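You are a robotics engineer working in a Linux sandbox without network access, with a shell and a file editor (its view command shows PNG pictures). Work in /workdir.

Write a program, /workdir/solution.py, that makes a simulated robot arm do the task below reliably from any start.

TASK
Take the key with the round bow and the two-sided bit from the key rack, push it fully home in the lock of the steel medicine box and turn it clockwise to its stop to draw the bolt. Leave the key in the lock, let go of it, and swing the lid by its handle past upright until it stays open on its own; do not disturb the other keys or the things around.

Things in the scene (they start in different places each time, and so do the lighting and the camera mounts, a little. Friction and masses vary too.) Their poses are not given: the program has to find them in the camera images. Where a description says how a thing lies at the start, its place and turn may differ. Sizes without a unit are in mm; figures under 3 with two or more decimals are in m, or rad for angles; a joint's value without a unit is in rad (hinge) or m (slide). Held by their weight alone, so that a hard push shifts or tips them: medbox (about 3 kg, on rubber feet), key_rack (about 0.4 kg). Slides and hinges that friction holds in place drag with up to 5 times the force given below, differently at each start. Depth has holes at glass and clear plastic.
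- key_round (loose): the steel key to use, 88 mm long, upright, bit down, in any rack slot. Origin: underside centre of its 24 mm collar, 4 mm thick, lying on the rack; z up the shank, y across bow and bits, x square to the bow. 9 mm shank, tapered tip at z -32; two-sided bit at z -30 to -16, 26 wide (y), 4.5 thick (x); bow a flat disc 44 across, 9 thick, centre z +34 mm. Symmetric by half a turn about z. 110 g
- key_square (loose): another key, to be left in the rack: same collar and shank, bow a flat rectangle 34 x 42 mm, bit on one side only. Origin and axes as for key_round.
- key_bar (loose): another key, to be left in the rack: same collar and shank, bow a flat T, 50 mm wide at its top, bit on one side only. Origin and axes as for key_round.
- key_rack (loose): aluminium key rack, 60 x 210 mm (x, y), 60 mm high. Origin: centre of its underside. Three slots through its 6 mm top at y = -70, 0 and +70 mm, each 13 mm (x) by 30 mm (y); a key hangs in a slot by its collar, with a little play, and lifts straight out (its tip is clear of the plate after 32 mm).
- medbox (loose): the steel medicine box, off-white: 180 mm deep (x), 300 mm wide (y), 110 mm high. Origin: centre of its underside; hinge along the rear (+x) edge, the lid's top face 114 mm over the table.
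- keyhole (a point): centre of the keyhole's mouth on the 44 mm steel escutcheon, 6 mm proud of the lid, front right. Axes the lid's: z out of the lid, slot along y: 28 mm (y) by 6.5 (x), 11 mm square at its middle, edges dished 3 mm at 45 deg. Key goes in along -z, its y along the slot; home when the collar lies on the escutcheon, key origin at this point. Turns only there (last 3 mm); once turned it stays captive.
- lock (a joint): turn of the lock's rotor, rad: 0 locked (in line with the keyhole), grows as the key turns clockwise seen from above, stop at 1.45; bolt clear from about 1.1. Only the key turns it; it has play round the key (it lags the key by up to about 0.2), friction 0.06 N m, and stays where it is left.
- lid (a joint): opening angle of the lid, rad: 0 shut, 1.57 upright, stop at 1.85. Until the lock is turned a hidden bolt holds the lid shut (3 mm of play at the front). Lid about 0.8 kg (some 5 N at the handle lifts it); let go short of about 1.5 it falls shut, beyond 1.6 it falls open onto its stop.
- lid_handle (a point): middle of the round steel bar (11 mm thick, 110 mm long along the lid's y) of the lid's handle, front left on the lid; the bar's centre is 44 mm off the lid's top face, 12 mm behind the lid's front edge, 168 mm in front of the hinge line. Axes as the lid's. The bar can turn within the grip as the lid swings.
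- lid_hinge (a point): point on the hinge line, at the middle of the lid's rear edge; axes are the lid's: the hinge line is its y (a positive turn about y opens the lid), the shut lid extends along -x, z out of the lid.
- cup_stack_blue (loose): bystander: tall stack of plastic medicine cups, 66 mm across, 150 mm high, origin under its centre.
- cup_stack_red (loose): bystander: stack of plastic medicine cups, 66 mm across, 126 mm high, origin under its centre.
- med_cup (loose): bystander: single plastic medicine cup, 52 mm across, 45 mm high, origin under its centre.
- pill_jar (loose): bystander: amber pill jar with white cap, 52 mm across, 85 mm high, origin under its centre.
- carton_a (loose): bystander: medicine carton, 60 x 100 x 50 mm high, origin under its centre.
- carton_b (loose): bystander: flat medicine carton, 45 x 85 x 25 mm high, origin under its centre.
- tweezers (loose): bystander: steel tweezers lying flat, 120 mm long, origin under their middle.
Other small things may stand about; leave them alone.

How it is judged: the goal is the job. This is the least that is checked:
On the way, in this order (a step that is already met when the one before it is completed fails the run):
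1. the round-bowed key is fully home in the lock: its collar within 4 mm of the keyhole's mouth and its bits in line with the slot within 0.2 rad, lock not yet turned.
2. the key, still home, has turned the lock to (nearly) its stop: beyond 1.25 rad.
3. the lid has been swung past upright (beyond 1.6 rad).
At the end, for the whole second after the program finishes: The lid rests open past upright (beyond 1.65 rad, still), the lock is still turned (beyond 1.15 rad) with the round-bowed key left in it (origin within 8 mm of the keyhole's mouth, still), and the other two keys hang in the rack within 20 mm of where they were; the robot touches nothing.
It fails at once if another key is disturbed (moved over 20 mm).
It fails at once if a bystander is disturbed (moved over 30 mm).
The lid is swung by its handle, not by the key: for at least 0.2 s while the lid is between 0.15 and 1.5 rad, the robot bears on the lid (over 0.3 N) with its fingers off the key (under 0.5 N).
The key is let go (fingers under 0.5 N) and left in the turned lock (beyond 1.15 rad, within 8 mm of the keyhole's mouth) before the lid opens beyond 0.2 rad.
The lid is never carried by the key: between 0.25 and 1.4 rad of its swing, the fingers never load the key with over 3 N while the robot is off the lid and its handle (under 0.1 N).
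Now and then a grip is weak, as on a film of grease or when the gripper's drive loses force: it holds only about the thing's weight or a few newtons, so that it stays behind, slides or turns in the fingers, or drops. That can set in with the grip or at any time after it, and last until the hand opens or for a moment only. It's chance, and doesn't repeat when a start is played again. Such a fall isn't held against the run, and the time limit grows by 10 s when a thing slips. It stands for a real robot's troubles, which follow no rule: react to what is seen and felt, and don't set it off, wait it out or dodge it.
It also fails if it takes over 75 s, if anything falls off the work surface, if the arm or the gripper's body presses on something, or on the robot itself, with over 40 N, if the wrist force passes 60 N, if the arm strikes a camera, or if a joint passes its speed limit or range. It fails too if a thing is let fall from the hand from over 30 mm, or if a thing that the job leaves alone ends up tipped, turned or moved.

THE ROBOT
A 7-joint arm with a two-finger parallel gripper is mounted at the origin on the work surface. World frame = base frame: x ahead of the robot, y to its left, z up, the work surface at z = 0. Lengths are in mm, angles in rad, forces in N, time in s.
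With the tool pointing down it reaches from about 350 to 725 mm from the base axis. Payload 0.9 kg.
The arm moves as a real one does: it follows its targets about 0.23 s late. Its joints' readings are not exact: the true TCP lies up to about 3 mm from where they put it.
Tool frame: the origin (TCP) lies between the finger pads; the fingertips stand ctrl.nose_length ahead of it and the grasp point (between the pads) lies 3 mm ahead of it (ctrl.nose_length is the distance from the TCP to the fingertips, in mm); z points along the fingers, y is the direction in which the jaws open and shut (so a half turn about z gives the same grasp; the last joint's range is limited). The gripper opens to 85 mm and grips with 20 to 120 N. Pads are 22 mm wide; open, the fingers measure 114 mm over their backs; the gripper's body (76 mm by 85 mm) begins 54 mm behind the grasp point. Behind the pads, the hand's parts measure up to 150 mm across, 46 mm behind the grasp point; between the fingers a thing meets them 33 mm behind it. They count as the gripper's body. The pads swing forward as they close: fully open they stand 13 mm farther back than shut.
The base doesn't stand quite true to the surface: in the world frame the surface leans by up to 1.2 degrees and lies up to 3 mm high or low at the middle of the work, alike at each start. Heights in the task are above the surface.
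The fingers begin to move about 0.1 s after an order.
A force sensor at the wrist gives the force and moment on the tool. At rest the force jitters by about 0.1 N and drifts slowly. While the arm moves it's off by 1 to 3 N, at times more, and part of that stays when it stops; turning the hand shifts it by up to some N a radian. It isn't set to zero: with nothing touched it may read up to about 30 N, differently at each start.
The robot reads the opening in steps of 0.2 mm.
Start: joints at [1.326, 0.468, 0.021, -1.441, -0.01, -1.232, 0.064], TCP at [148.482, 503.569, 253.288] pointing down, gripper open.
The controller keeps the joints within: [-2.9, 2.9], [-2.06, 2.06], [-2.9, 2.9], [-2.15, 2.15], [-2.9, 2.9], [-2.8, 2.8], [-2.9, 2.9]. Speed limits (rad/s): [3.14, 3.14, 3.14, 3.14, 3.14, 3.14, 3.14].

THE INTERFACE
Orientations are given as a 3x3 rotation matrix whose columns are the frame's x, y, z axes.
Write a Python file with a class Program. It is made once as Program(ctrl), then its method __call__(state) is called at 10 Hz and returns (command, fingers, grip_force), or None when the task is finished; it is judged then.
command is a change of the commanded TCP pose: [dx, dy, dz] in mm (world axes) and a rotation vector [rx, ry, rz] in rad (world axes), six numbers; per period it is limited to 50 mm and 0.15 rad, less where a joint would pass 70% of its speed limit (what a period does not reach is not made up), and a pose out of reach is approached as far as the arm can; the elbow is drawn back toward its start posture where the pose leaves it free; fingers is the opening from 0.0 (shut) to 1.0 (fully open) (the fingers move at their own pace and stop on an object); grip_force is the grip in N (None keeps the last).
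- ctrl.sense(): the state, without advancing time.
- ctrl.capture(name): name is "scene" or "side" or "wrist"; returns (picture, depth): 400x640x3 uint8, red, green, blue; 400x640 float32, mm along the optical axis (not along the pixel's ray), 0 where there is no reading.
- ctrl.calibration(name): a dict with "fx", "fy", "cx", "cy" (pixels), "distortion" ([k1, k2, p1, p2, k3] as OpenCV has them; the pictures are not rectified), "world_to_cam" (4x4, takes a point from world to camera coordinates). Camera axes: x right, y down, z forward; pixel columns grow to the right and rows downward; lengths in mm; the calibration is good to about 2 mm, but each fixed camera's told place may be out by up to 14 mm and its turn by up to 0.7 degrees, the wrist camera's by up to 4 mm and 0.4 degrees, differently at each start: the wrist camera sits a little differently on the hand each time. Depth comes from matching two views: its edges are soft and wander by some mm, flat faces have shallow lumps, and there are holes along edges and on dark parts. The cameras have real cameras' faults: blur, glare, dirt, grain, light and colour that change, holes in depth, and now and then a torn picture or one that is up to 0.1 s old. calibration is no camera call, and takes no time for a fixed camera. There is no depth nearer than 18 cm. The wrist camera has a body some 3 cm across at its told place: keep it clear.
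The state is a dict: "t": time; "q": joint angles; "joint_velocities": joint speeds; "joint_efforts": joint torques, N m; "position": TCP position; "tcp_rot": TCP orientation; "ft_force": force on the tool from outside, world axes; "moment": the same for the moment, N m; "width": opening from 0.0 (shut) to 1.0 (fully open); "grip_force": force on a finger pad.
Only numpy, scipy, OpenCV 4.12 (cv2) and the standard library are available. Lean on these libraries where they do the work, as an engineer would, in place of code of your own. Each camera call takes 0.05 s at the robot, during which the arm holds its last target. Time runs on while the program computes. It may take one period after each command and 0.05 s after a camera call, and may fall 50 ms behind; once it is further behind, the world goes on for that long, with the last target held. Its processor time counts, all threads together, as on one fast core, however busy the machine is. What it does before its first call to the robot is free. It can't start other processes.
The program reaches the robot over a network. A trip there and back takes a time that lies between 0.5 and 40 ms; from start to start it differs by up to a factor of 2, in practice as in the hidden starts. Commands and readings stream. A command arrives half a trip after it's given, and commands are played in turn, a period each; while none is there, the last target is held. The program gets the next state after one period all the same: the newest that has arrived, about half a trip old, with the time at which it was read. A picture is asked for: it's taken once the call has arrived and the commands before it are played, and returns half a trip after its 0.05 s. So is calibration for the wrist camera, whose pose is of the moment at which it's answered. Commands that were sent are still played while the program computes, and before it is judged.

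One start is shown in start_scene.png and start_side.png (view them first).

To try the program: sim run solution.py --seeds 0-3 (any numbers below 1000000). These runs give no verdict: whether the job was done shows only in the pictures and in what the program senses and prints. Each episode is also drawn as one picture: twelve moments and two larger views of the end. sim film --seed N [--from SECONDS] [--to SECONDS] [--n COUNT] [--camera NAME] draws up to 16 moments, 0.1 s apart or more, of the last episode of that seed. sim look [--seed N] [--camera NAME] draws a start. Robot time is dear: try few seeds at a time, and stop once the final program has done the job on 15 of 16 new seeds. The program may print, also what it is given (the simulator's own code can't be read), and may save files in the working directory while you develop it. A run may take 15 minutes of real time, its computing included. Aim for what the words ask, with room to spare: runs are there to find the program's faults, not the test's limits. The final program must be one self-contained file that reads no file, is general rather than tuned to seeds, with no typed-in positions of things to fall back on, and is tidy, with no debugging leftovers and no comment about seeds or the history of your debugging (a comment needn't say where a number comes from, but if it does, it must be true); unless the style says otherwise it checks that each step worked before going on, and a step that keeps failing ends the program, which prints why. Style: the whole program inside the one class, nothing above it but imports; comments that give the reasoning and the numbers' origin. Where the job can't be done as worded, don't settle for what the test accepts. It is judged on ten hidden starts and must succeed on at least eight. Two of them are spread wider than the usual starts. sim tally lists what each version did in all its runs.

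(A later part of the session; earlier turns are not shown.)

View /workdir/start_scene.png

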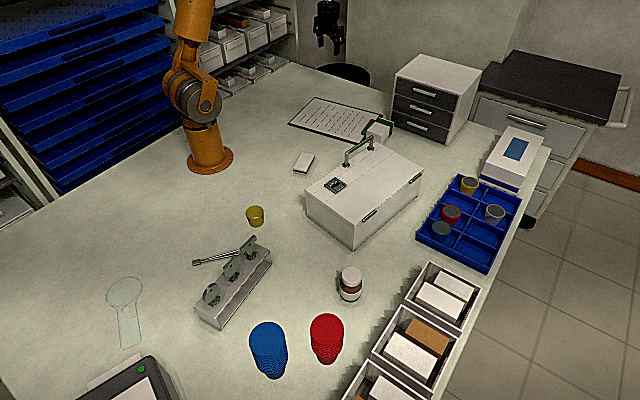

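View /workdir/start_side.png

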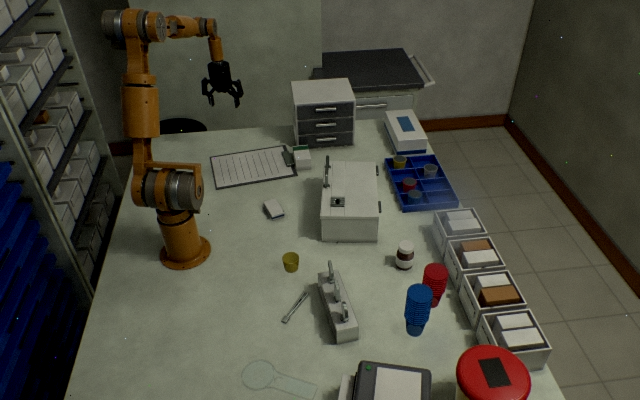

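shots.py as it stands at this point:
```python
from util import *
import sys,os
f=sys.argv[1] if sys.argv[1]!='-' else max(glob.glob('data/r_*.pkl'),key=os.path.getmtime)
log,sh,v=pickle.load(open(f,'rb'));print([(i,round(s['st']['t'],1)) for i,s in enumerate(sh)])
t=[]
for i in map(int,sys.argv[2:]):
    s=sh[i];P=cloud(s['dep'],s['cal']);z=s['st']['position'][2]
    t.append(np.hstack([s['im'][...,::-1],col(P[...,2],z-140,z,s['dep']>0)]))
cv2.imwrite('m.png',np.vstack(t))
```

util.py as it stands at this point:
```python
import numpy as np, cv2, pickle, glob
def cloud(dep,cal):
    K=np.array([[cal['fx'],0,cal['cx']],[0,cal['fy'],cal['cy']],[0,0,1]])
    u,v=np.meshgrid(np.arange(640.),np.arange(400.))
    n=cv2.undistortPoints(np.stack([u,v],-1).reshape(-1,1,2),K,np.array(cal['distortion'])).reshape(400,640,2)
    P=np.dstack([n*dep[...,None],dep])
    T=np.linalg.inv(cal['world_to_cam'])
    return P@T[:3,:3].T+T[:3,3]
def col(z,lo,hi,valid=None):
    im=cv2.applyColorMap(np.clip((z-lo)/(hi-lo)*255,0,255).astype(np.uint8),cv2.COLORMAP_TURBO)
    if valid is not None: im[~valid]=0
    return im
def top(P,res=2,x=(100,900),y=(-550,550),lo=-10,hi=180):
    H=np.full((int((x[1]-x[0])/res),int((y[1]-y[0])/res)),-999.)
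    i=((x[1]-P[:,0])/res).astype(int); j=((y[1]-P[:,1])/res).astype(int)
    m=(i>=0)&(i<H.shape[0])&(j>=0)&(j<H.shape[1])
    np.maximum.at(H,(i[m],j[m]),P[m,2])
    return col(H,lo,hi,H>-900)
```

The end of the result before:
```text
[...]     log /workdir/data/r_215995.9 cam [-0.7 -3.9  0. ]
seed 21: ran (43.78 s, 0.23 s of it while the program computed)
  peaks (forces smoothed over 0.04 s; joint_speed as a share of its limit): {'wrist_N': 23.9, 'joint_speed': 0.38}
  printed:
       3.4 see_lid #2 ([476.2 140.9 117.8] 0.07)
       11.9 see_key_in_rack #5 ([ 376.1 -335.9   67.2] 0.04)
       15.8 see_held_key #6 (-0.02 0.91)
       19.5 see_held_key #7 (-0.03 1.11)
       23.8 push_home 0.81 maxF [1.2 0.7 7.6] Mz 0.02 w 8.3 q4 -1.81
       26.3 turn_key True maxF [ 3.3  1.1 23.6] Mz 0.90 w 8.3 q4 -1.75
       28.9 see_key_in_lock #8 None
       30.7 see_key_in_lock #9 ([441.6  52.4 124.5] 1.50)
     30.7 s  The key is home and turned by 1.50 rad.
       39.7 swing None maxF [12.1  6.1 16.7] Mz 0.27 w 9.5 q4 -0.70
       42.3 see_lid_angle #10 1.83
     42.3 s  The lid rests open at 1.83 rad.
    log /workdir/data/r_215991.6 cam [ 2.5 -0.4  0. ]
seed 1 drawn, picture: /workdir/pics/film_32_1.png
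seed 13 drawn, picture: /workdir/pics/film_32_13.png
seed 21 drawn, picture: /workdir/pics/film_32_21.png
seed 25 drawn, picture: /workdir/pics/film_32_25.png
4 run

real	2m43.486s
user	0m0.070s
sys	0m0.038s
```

```bash
cd /workdir; python3 shots.py data/r_216014.7.pkl 6 9 11 12; cat > tr.py <<'E'
from util import *
import sys
np.set_printoptions(precision=2,suppress=True,linewidth=190)
log,sh,v=pickle.load(open(f'data/r_{sys.argv[1]}.pkl','rb'))
for st,g,f,z,ph in log:
    if float(sys.argv[2])<=st['t']<=float(sys.argv[3]):
        R=st['tcp_rot'];print('%.1f'%st['t'],ph,g,st['position'],'%.2f'%np.arctan2(R[1,0],R[0,0]),st['ft_force']-z[:3],'%.2f'%(st['moment'][2]-z[5]),'w%.1f g%.0f'%(st['width']*85,st['grip_force']))
E
python3 tr.py 216014.7 13.5 16; python3 tr.py 215991.6 23 27; python3 tr.py 215989.6 35 42
```

View /workdir/m.png

```text
[(0, 0.0), (1, 0.0), (2, 3.5), (3, 5.8), (4, 8.9), (5, 11.4), (6, 15.5), (7, 15.5), (8, 18.6), (9, 22.8), (10, 26.4), (11, 35.9), (12, 37.7), (13, 49.2)]
13.5  [ 551.17 -341.64  105.      1.86    0.      0.  ] [ 551.77 -341.26  127.93] 1.86 [-0.35  0.15  0.08] 0.01 w26.0 g0
13.6  [ 551.17 -341.64  105.      1.86    0.      0.  ] [ 551.6  -341.27  120.6 ] 1.86 [-0.28 -0.12 -0.36] -0.01 w26.0 g0
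13.7  [ 551.17 -341.64  105.      1.86    0.      0.  ] [ 551.39 -341.28  114.08] 1.86 [-0.41  0.31 -0.69] -0.00 w26.0 g0
13.8  [ 551.17 -341.64  105.      1.86    0.      0.  ] [ 551.22 -341.25  109.53] 1.86 [-0.39 -0.14 -0.04] -0.02 w26.0 g0
13.9  [ 551.17 -341.64  105.      1.86    0.      0.  ] [ 551.28 -341.28  107.42] 1.86 [-0.49 -0.02 -0.1 ] 0.01 w26.0 g0
14.0  [ 551.17 -341.64  105.      1.86    0.      0.  ] [ 551.37 -341.36  106.58] 1.86 [-0.41 -0.01 -0.16] -0.00 w26.0 g0
14.1  [ 551.17 -341.64  105.      1.86    0.      0.  ] [ 551.4  -341.39  106.19] 1.86 [-0.36  0.21  0.11] -0.01 w26.0 g0
14.2  [ 551.17 -341.64  105.      1.86    0.      0.  ] [ 551.38 -341.38  105.93] 1.86 [-0.29  0.21 -0.14] 0.01 w18.9 g0
14.3  [ 551.17 -341.64  105.      1.86    0.      0.  ] [ 551.43 -341.44  105.88] 1.86 [-0.1   0.69  6.27] 0.00 w8.3 g61
14.4  [ 551.23 -341.61  109.2     1.86    0.      0.  ] [ 551.43 -341.39  105.91] 1.86 [-0.04  0.08  3.19] -0.02 w8.3 g60
14.5  [ 551.35 -341.55  117.6     1.86    0.      0.  ] [ 551.42 -341.43  105.9 ] 1.86 [0.08 0.12 3.16] -0.00 w8.3 g60
14.6  [ 551.46 -341.49  125.99    1.86    0.      0.  ] [ 551.41 -341.4   105.92] 1.86 [ 0.25 -0.13  2.84] -0.01 w8.3 g60
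14.7  [ 551.58 -341.43  134.39    1.86    0.      0.  ] [ 550.11 -340.61  106.04] 1.86 [-0.43 -0.25 -1.78] 0.00 w8.3 g60
14.8  [ 551.7  -341.36  142.79    1.86    0.      0.  ] [ 549.07 -340.26  110.29] 1.86 [-0.27  0.06 -2.49] -0.00 w8.3 g60
14.9  [ 551.76 -341.33  146.99    1.86    0.      0.  ] [ 549.85 -341.21  119.22] 1.86 [ 0.22 -0.18 -3.93] 0.00 w8.3 g59
15.0  [ 551.76 -341.33  146.99    1.86    0.      0.  ] [ 550.14 -341.88  128.34] 1.86 [ 0.56 -0.62 -4.78] -0.01 w8.3 g59
15.1  [ 551.76 -341.33  146.99    1.86    0.      0.  ] [ 551.09 -341.59  136.77] 1.86 [ 0.1  -0.48 -3.82] 0.01 w8.3 g59
15.2  [ 551.76 -341.33  146.99    1.86    0.      0.  ] [ 551.85 -341.09  142.5 ] 1.86 [-0.12 -0.79 -3.8 ] -0.00 w8.3 g59
15.3  [ 551.76 -341.33  146.99    1.86    0.      0.  ] [ 552.04 -340.86  145.26] 1.86 [-0.28 -0.52 -3.98] -0.01 w8.3 g59
15.4  [ 551.76 -341.33  146.99    1.86    0.      0.  ] [ 551.95 -340.67  146.32] 1.87 [-0.09 -0.76 -4.12] -0.01 w8.3 g59
15.5  [ 551.72 -341.36  143.83    1.86    0.      0.  ] [ 552.   -340.57  146.83] 1.87 [ 0.11 -0.65 -4.23] 0.00 w8.3 g59
15.9  [ 551.63 -341.4   137.49    1.86    0.      0.  ] [ 552.13 -340.61  147.51] 1.87 [-0.16 -0.63 -4.23] -0.00 w8.3 g59
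16.0  [ 551.54 -341.45  131.16    1.86    0.      0.  ] [ 552.13 -340.63  147.51] 1.87 [-0.16 -0.48 -4.32] -0.00 w8.3 g59
23.1 push_home [441.48  51.83 167.29   1.64   0.     0.  ] [441.75  52.18 174.44] 1.64 [-0.11  0.12  0.08] -0.01 w8.3 g60
23.2 push_home [441.47  51.82 166.49   1.64   0.     0.  ] [441.72  52.17 172.25] 1.64 [-0.08 -0.07  0.4 ] -0.02 w8.3 g60
23.3 push_home [441.46  51.82 165.69   1.64   0.     0.  ] [441.65  52.12 170.29] 1.64 [-0.16  0.31  0.17] -0.01 w8.3 g60
23.4 push_home [441.45  51.81 164.89   1.64   0.     0.  ] [441.61  52.14 168.87] 1.64 [ 0.06  0.21 -0.07] -0.00 w8.3 g60
23.5 push_home [441.44  51.8  164.09   1.64   0.     0.  ] [441.67  52.13 167.84] 1.64 [0.37 0.06 0.04] -0.01 w8.3 g60
23.6 push_home [441.43  51.8  163.29   1.64   0.     0.  ] [441.65  52.12 166.92] 1.64 [-0.16  0.21  0.22] -0.01 w8.3 g60
23.7 push_home [441.41  51.8  163.29   1.64   0.     0.  ] [441.71  52.12 166.36] 1.64 [-1.22  0.73  7.6 ] -0.01 w8.3 g61
23.8 turn_key [441.41  51.8  165.29   1.54   0.     0.  ] [442.09  52.03 166.29] 1.64 [-1.88  0.57 11.68] -0.00 w8.3 g61
23.9 turn_key [441.4   51.81 165.29   1.44   0.     0.  ] [442.32  51.99 166.23] 1.64 [-2.34  0.54 15.28] -0.02 w8.3 g62
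24.0 turn_key [441.4   51.81 165.29   1.34   0.     0.  ] [442.18  51.97 166.21] 1.62 [ 0.02  0.5  17.05] 0.04 w8.3 g62
24.1 turn_key [441.39  51.81 165.29   1.24   0.     0.  ] [441.71  51.92 166.24] 1.56 [-2.28  0.54 15.51] 0.06 w8.3 g62
24.2 turn_key [441.38  51.82 165.29   1.14   0.     0.  ] [441.45  51.87 166.26] 1.49 [-2.21  1.13 14.67] 0.09 w8.3 g62
24.3 turn_key [441.38  51.82 165.29   1.04   0.     0.  ] [441.47  51.86 166.27] 1.40 [-1.45  0.9  13.39] 0.09 w8.3 g62
24.4 turn_key [441.38  51.82 165.29   0.94   0.     0.  ] [441.44  51.85 166.29] 1.30 [-1.5   0.44 12.33] 0.09 w8.3 g62
24.5 turn_key [441.38  51.82 165.29   0.84   0.     0.  ] [441.43  51.87 166.28] 1.21 [-0.57  0.2  12.49] 0.09 w8.3 g62
24.6 turn_key [441.38  51.82 165.29   0.74   0.     0.  ] [441.42  51.83 166.28] 1.11 [-1.18  0.85 12.52] 0.11 w8.3 g62
24.7 turn_key [441.38  51.82 165.29   0.64   0.     0.  ] [441.43  51.85 166.3 ] 1.01 [-1.16  0.66 12.94] 0.11 w8.3 g62
24.8 turn_key [441.38  51.82 165.29   0.54   0.     0.  ] [441.4   51.83 166.28] 0.91 [-1.68  0.01 12.22] 0.14 w8.3 g62
24.9 turn_key [441.38  51.82 165.29   0.44   0.     0.  ] [441.39  51.81 166.29] 0.81 [-1.41  0.49 12.5 ] 0.15 w8.3 g62
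25.0 turn_key [441.38  51.82 165.29   0.34   0.     0.  ] [441.37  51.83 166.28] 0.71 [-0.53  0.14 12.97] 0.16 w8.3 g62
25.1 turn_key [441.38  51.82 165.29   0.24   0.     0.  ] [441.38  51.8  166.29] 0.61 [-0.33 -0.24 13.23] 0.17 w8.3 g62
25.2 turn_key [441.38  51.82 165.29   0.22   0.     0.  ] [441.36  51.81 166.28] 0.51 [-0.65  0.31 12.6 ] 0.19 w8.3 g62
25.3 turn_key [441.38  51.82 165.29   0.19   0.     0.  ] [441.36  51.81 166.28] 0.41 [-0.75 -0.4  11.98] 0.20 w8.3 g62
25.4 turn_key [441.38  51.82 165.29   0.17   0.     0.  ] [441.35  51.8  166.29] 0.32 [-0.76  0.45 12.8 ] 0.23 w8.3 g62
25.5 turn_key [441.38  51.82 165.29   0.14   0.     0.  ] [441.36  51.81 166.28] 0.27 [-0.9  -0.51 13.1 ] 0.23 w8.3 g62
25.6 turn_key [441.38  51.82 165.29   0.12   0.     0.  ] [441.38  51.82 166.29] 0.22 [-0.79 -0.21 12.88] 0.24 w8.3 g62
25.7 turn_key [441.38  51.82 165.29   0.09   0.     0.  ] [441.38  51.82 166.29] 0.19 [-0.89 -0.18 12.41] 0.24 w8.3 g62
25.8 turn_key [441.38  51.82 165.29   0.07   0.     0.  ] [441.37  51.84 166.29] 0.16 [-0.8   0.01 12.19] 0.25 w8.3 g62
25.9 turn_key [441.38  51.82 165.29   0.04   0.     0.  ] [441.4   51.81 166.3 ] 0.13 [-0.98 -0.04 12.47] 0.26 w8.3 g62
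26.0 turn_key [441.38  51.82 165.29   0.02   0.     0.  ] [441.42  51.93 166.29] 0.11 [-1.11 -0.58 14.17] 0.36 w8.3 g62
26.1 turn_key [441.38  51.82 165.29   0.02   0.     0.  ] [441.52  51.96 166.22] 0.08 [-2.68 -0.88 19.08] 0.62 w8.3 g63
26.2 turn_key [441.38  51.82 165.29   0.02   0.     0.  ] [441.6   51.99 166.15] 0.06 [-3.29 -0.88 23.61] 0.90 w8.3 g64
26.3  [441.38  51.82 165.29   0.02   0.     0.  ] [441.67  52.01 166.16] 0.04 [-4.11 -1.12 23.67] 1.08 w8.3 g65
26.4  [441.38  51.82 165.29   0.02   0.     0.  ] [441.82  52.05 166.2 ] 0.03 [-5.61 -1.88 20.84] 1.18 w8.3 g66
26.5  [441.38  51.82 165.29   0.02   0.     0.  ] [441.75  52.52 165.42] 0.02 [ 0.8  -1.39  1.69] 0.20 w15.3 g0
26.6  [441.38  51.82 165.29   0.02   0.     0.  ] [440.85  52.76 164.14] 0.02 [ 0.16 -0.93  0.88] 0.21 w29.3 g0
26.7  [441.38  51.82 165.29   0.02   0.     0.  ] [441.02  52.56 164.42] 0.02 [ 0.2  -1.15  0.91] 0.19 w30.0 g0
26.8  [441.48  51.87 172.29   0.02   0.     0.  ] [441.29  52.33 165.09] 0.02 [ 0.15 -1.15  0.86] 0.19 w30.0 g0
26.9  [441.69  51.98 186.29   0.02   0.     0.  ] [441.41  52.19 165.5 ] 0.02 [ 0.01 -0.93  0.84] 0.20 w30.0 g0
27.0  [441.89  52.09 200.28   0.02   0.     0.  ] [441.88  52.08 166.74] 0.01 [ 0.25 -0.87  1.11] 0.20 w30.0 g0
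35.1 swing [518.36 313.82 188.1    1.48   0.     0.  ] [518.88 314.29 205.63] 1.48 [ 0.29 -0.25  0.06] -0.01 w30.0 g0
35.2 swing [518.26 313.77 181.1    1.48   0.     0.  ] [519.9  314.93 204.  ] 1.48 [-0.34 -0.15  0.8 ] 0.01 w30.0 g0
35.3 swing [518.16 313.73 174.1    1.48   0.     0.  ] [520.23 315.13 199.59] 1.48 [-0.3   0.27  0.61] -0.00 w30.0 g0
35.4 swing [518.11 313.7  170.6    1.48   0.     0.  ] [519.43 314.67 192.83] 1.48 [-0.15 -0.12  0.03] 0.01 w30.0 g0
35.5 swing [518.11 313.7  170.6    1.48   0.     0.  ] [518.94 314.41 185.86] 1.48 [ 0.11 -0.27 -0.03] 0.00 w30.0 g0
35.6 swing [518.11 313.7  170.6    1.48   0.     0.  ] [518.58 314.18 179.5 ] 1.48 [ 0.19 -0.04  0.28] 0.01 w30.0 g0
35.7 swing [518.11 313.7  170.6    1.48   0.     0.  ] [518.33 314.02 175.1 ] 1.48 [-0.3   0.05  0.13] 0.01 w30.0 g0
35.8 swing [518.11 313.7  170.6    1.48   0.     0.  ] [518.31 314.04 172.99] 1.48 [ 0.18 -0.17  0.24] 0.01 w30.0 g0
35.9 swing [518.11 313.7  170.6    1.48   0.     0.  ] [518.35 314.06 172.14] 1.48 [-0.06  0.09  0.28] 0.00 w30.0 g0
36.0 swing [518.11 313.7  170.6    1.48   0.     0.  ] [518.28 314.   171.66] 1.48 [ 0.12 -0.26 -0.28] -0.00 w30.0 g0
36.1 swing [518.11 313.7  170.6    1.48   0.     0.  ] [518.07 313.86 171.27] 1.48 [ 0.12 -0.23 -0.15] -0.00 w22.9 g0
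36.2 swing [518.11 313.7  170.6    1.48   0.     0.  ] [518.1  313.69 171.04] 1.48 [0.62 0.85 3.01] 0.00 w9.5 g31
36.3 swing [518.6  313.67 172.42   1.48   0.    -0.  ] [518.07 313.71 171.07] 1.48 [2.15 0.82 1.9 ] -0.00 w9.5 g31
36.4 swing [519.1  313.64 174.23   1.48   0.01  -0.  ] [518.08 313.68 171.03] 1.48 [0.78 0.09 3.08] 0.01 w9.5 g31
36.5 swing [519.63 313.61 176.04   1.48   0.01  -0.  ] [518.12 313.71 171.09] 1.48 [ 0.59 -0.49  0.88] 0.02 w9.5 g31
36.6 swing [520.74 313.53 179.63   1.48   0.01  -0.  ] [518.1  313.74 171.19] 1.48 [ 1.48  0.14 -5.44] 0.02 w9.5 g30
36.7 swing [522.58 313.42 184.96   1.48   0.02  -0.  ] [518.19 313.7  171.55] 1.48 [ 2.38  0.84 -9.  ] 0.02 w9.5 g30
36.8 swing [525.26 313.23 191.98   1.48   0.03  -0.  ] [518.54 313.69 172.75] 1.48 [ 1.17  0.61 -8.82] -0.00 w9.5 g30
36.9 swing [529.04 312.95 200.57   1.48   0.05  -0.  ] [519.14 313.66 174.78] 1.48 [  0.91   0.48 -10.13] 0.00 w9.5 g30
37.0 swing [533.31 312.62 208.92   1.48   0.06  -0.01] [520.74 313.53 179.93] 1.48 [  1.55  -0.29 -10.87] 0.02 w9.5 g30
37.1 swing [538.   312.25 217.02   1.48   0.07  -0.01] [523.27 313.33 187.18] 1.48 [  0.02  -1.09 -10.75] 0.02 w9.5 g30
37.2 swing [543.12 311.84 224.85   1.48   0.09  -0.01] [526.6  313.05 195.48] 1.48 [-0.32 -1.5  -9.82] 0.01 w9.5 g29
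37.3 swing [548.65 311.39 232.39   1.48   0.1   -0.01] [530.44 312.76 203.85] 1.48 [-2.08 -1.52 -9.71] -0.01 w9.5 g29
37.4 swing [554.58 310.9  239.6    1.48   0.11  -0.01] [534.71 312.42 212.07] 1.48 [-2.96 -2.75 -9.49] -0.03 w9.5 g29
37.5 swing [560.89 310.36 246.47   1.48   0.13  -0.01] [539.41 312.04 220.08] 1.48 [-5.04 -3.87 -8.8 ] -0.03 w9.5 g29
37.6 swing [567.56 309.8  252.98   1.48   0.14  -0.01] [544.5  311.56 227.83] 1.48 [-6.33 -2.71 -7.27] -0.05 w9.5 g29
37.7 swing [574.57 309.19 259.1    1.48   0.16  -0.01] [549.95 311.09 235.31] 1.48 [-6.47 -3.63 -5.15] -0.07 w9.5 g29
37.8 swing [581.93 308.51 264.8    1.48   0.17  -0.02] [556.05 310.57 242.98] 1.48 [-4.32 -4.73 -8.49] -0.09 w9.5 g29
37.9 swing [589.7  307.71 269.94   1.48   0.18  -0.02] [563.22 309.9  251.2 ] 1.48 [  0.75  -6.09 -13.55] -0.13 w9.5 g29
38.0 swing [597.76 306.9  274.62   1.48   0.2   -0.02] [570.13 309.28 258.03] 1.48 [  1.46  -5.37 -13.6 ] -0.13 w9.5 g29
38.1 swing [606.06 306.03 278.83   1.48   0.21  -0.02] [576.6  308.69 263.68] 1.48 [ -0.45  -6.47 -15.06] -0.17 w9.5 g29
38.2 swing [614.56 305.15 282.63   1.48   0.22  -0.02] [583.69 308.03 269.26] 1.48 [ -1.29  -6.4  -12.63] -0.19 w9.5 g29
38.3 swing [623.22 304.25 285.99   1.48   0.24  -0.02] [591.22 307.34 274.59] 1.48 [ -3.5   -6.79 -10.95] -0.23 w9.5 g29
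38.4 swing [632.05 303.32 288.87   1.48   0.25  -0.02] [599.13 306.58 279.58] 1.48 [ -4.15  -7.02 -10.31] -0.28 w9.5 g29
38.5 swing [640.99 302.4  291.33   1.48   0.26  -0.02] [607.4  305.79 284.17] 1.48 [-5.73 -7.32 -5.87] -0.27 w9.5 g29
38.6 swing [650.06 301.43 293.26   1.48   0.28  -0.03] [615.95 304.96 288.3 ] 1.48 [-5.51 -7.67 -7.59] -0.30 w9.5 g29
38.7 swing [659.22 300.49 294.71   1.48   0.29  -0.03] [624.77 304.08 292.02] 1.48 [-6.57 -6.56 -6.12] -0.30 w9.5 g29
38.8 swing [668.43 299.56 295.7    1.48   0.31  -0.03] [633.8  303.18 295.12] 1.48 [-6.59 -6.23 -1.69] -0.28 w9.3 g30
38.9 swing [677.7  298.63 296.13   1.48   0.32  -0.03] [642.93 302.24 297.8 ] 1.48 [-5.65 -5.38 -5.67] -0.28 w9.3 g29
39.0 swing [686.98 297.71 296.04   1.48   0.33  -0.03] [652.19 301.29 299.88] 1.48 [-4.56 -4.4  -5.58] -0.25 w9.3 g29
39.1 swing [696.24 296.83 295.46   1.48   0.35  -0.03] [661.52 300.34 301.39] 1.48 [-4.75 -3.04 -4.25] -0.24 w9.3 g29
39.2 swing [705.47 295.93 294.35   1.48   0.36  -0.03] [670.76 299.45 302.38] 1.48 [-5.56 -3.81 -5.03] -0.25 w9.3 g29
39.3 swing [714.62 295.02 292.74   1.48   0.37  -0.03] [679.99 298.53 302.77] 1.48 [-4.84 -4.25 -3.85] -0.26 w9.3 g29
39.4 swing [723.67 294.14 290.6    1.48   0.39  -0.04] [688.97 297.62 302.64] 1.48 [-4.08 -2.05 -5.68] -0.22 w9.3 g29
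39.5 swing [732.6  293.25 287.97   1.48   0.4   -0.04] [697.94 296.74 301.97] 1.48 [-4.98 -3.82 -4.08] -0.24 w9.3 g29
39.6 swing [738.75 292.62 285.84   1.48   0.41  -0.04] [707.81 295.73 300.58] 1.48 [-4.73 -4.24 -2.88] -0.27 w9.1 g29
39.7 swing [742.24 292.29 284.53   1.48   0.42  -0.04] [717.83 294.71 298.52] 1.48 [-3.61 -2.79 -0.67] -0.29 w9.1 g29
39.8 swing [743.97 292.13 283.85   1.48   0.42  -0.04] [727.45 293.69 295.92] 1.48 [-1.61 -2.68  3.1 ] -0.27 w9.0 g29
39.9 swing [743.97 292.13 283.85   1.48   0.42  -0.04] [735.05 292.95 293.19] 1.48 [-0.2  -2.17  4.38] -0.21 w9.0 g30
40.0 swing [743.97 292.13 283.85   1.48   0.42  -0.04] [740.05 292.45 291.13] 1.48 [ 1.31 -2.92  5.66] -0.21 w9.0 g30
40.1 swing [743.97 292.13 283.85   1.48   0.42  -0.04] [742.96 292.19 289.88] 1.48 [-0.26 -3.31  4.27] -0.26 w9.0 g30
40.2 swing [743.97 292.13 283.85   1.48   0.42  -0.04] [744.5  292.06 289.29] 1.48 [ 0.26 -3.73  4.97] -0.29 w9.0 g30
40.3  [743.97 292.13 283.85   1.48   0.42  -0.04] [745.17 292.   289.  ] 1.48 [ 0.16 -4.38  4.99] -0.33 w9.0 g30
40.4  [743.97 292.13 283.85   1.48   0.42  -0.04] [745.44 292.02 288.85] 1.48 [ 0.16 -4.8   4.88] -0.38 w9.0 g30
40.5  [743.97 292.13 283.85   1.48   0.42  -0.04] [745.52 292.65 288.13] 1.48 [-1.09  0.49 -0.49] 0.02 w16.0 g0
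40.6  [743.97 292.13 283.85   1.48   0.42  -0.04] [745.76 292.95 286.73] 1.48 [ 1.61 -1.59  1.72] -0.12 w18.9 g1
40.7  [741.49 291.84 287.13   1.48   0.42  -0.04] [745.78 292.81 286.63] 1.48 [ 1.67 -0.12  1.91] -0.01 w18.9 g2
40.8  [736.53 291.28 293.69   1.48   0.42  -0.04] [745.74 292.69 286.61] 1.48 [2.28 0.93 2.07] 0.11 w18.9 g2
40.9  [731.56 290.72 300.25   1.48   0.42  -0.04] [745.62 292.62 286.53] 1.48 [4.   2.46 4.18] 0.24 w18.9 g3
41.0  [726.6  290.15 306.81   1.48   0.42  -0.04] [744.3  292.76 287.14] 1.48 [5.49 3.16 4.69] 0.32 w18.9 g4
41.1  [721.63 289.59 313.37   1.48   0.42  -0.04] [740.38 293.08 289.39] 1.48 [3.14 2.4  0.49] 0.24 w18.9 g2
41.2  [716.67 289.03 319.94   1.48   0.42  -0.04] [734.44 291.51 293.11] 1.48 [-0.68 -0.35 -1.59] -0.02 w18.9 g0
41.3  [711.71 288.46 326.5    1.48   0.42  -0.04] [729.86 290.3  300.4 ] 1.48 [ 0.32 -0.27 -1.59] -0.01 w18.9 g1
41.4  [709.22 288.18 329.78   1.48   0.42  -0.04] [725.02 289.83 308.57] 1.48 [-0.61 -0.43 -0.81] -0.02 w18.9 g0
41.5  [702.59 287.91 331.07   1.48   0.4   -0.04] [719.81 289.68 315.99] 1.48 [-0.8 -0.1 -0.9] -0.02 w18.9 g0
41.6  [689.31 287.37 333.66   1.48   0.36  -0.03] [715.31 289.33 322.49] 1.48 [-1.38 -0.27 -0.97] -0.01 w18.9 g0
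41.7  [669.39 286.56 337.53   1.48   0.29  -0.03] [710.84 288.83 326.96] 1.48 [-1.3   0.12 -1.51] -0.02 w18.9 g0
41.8  [642.84 285.47 342.71   1.48   0.21  -0.02] [704.39 287.23 329.85] 1.48 [-0.12  0.14 -1.14] -0.03 w18.9 g0
41.9  [616.29 284.39 347.88   1.48   0.13  -0.01] [692.48 287.45 331.56] 1.48 [-0.39  0.94 -0.78] -0.02 w18.9 g0
42.0  [596.37 283.58 351.76   1.48   0.06  -0.01] [674.94 287.68 333.27] 1.48 [ 0.45  0.26 -1.48] -0.01 w18.9 g0
```

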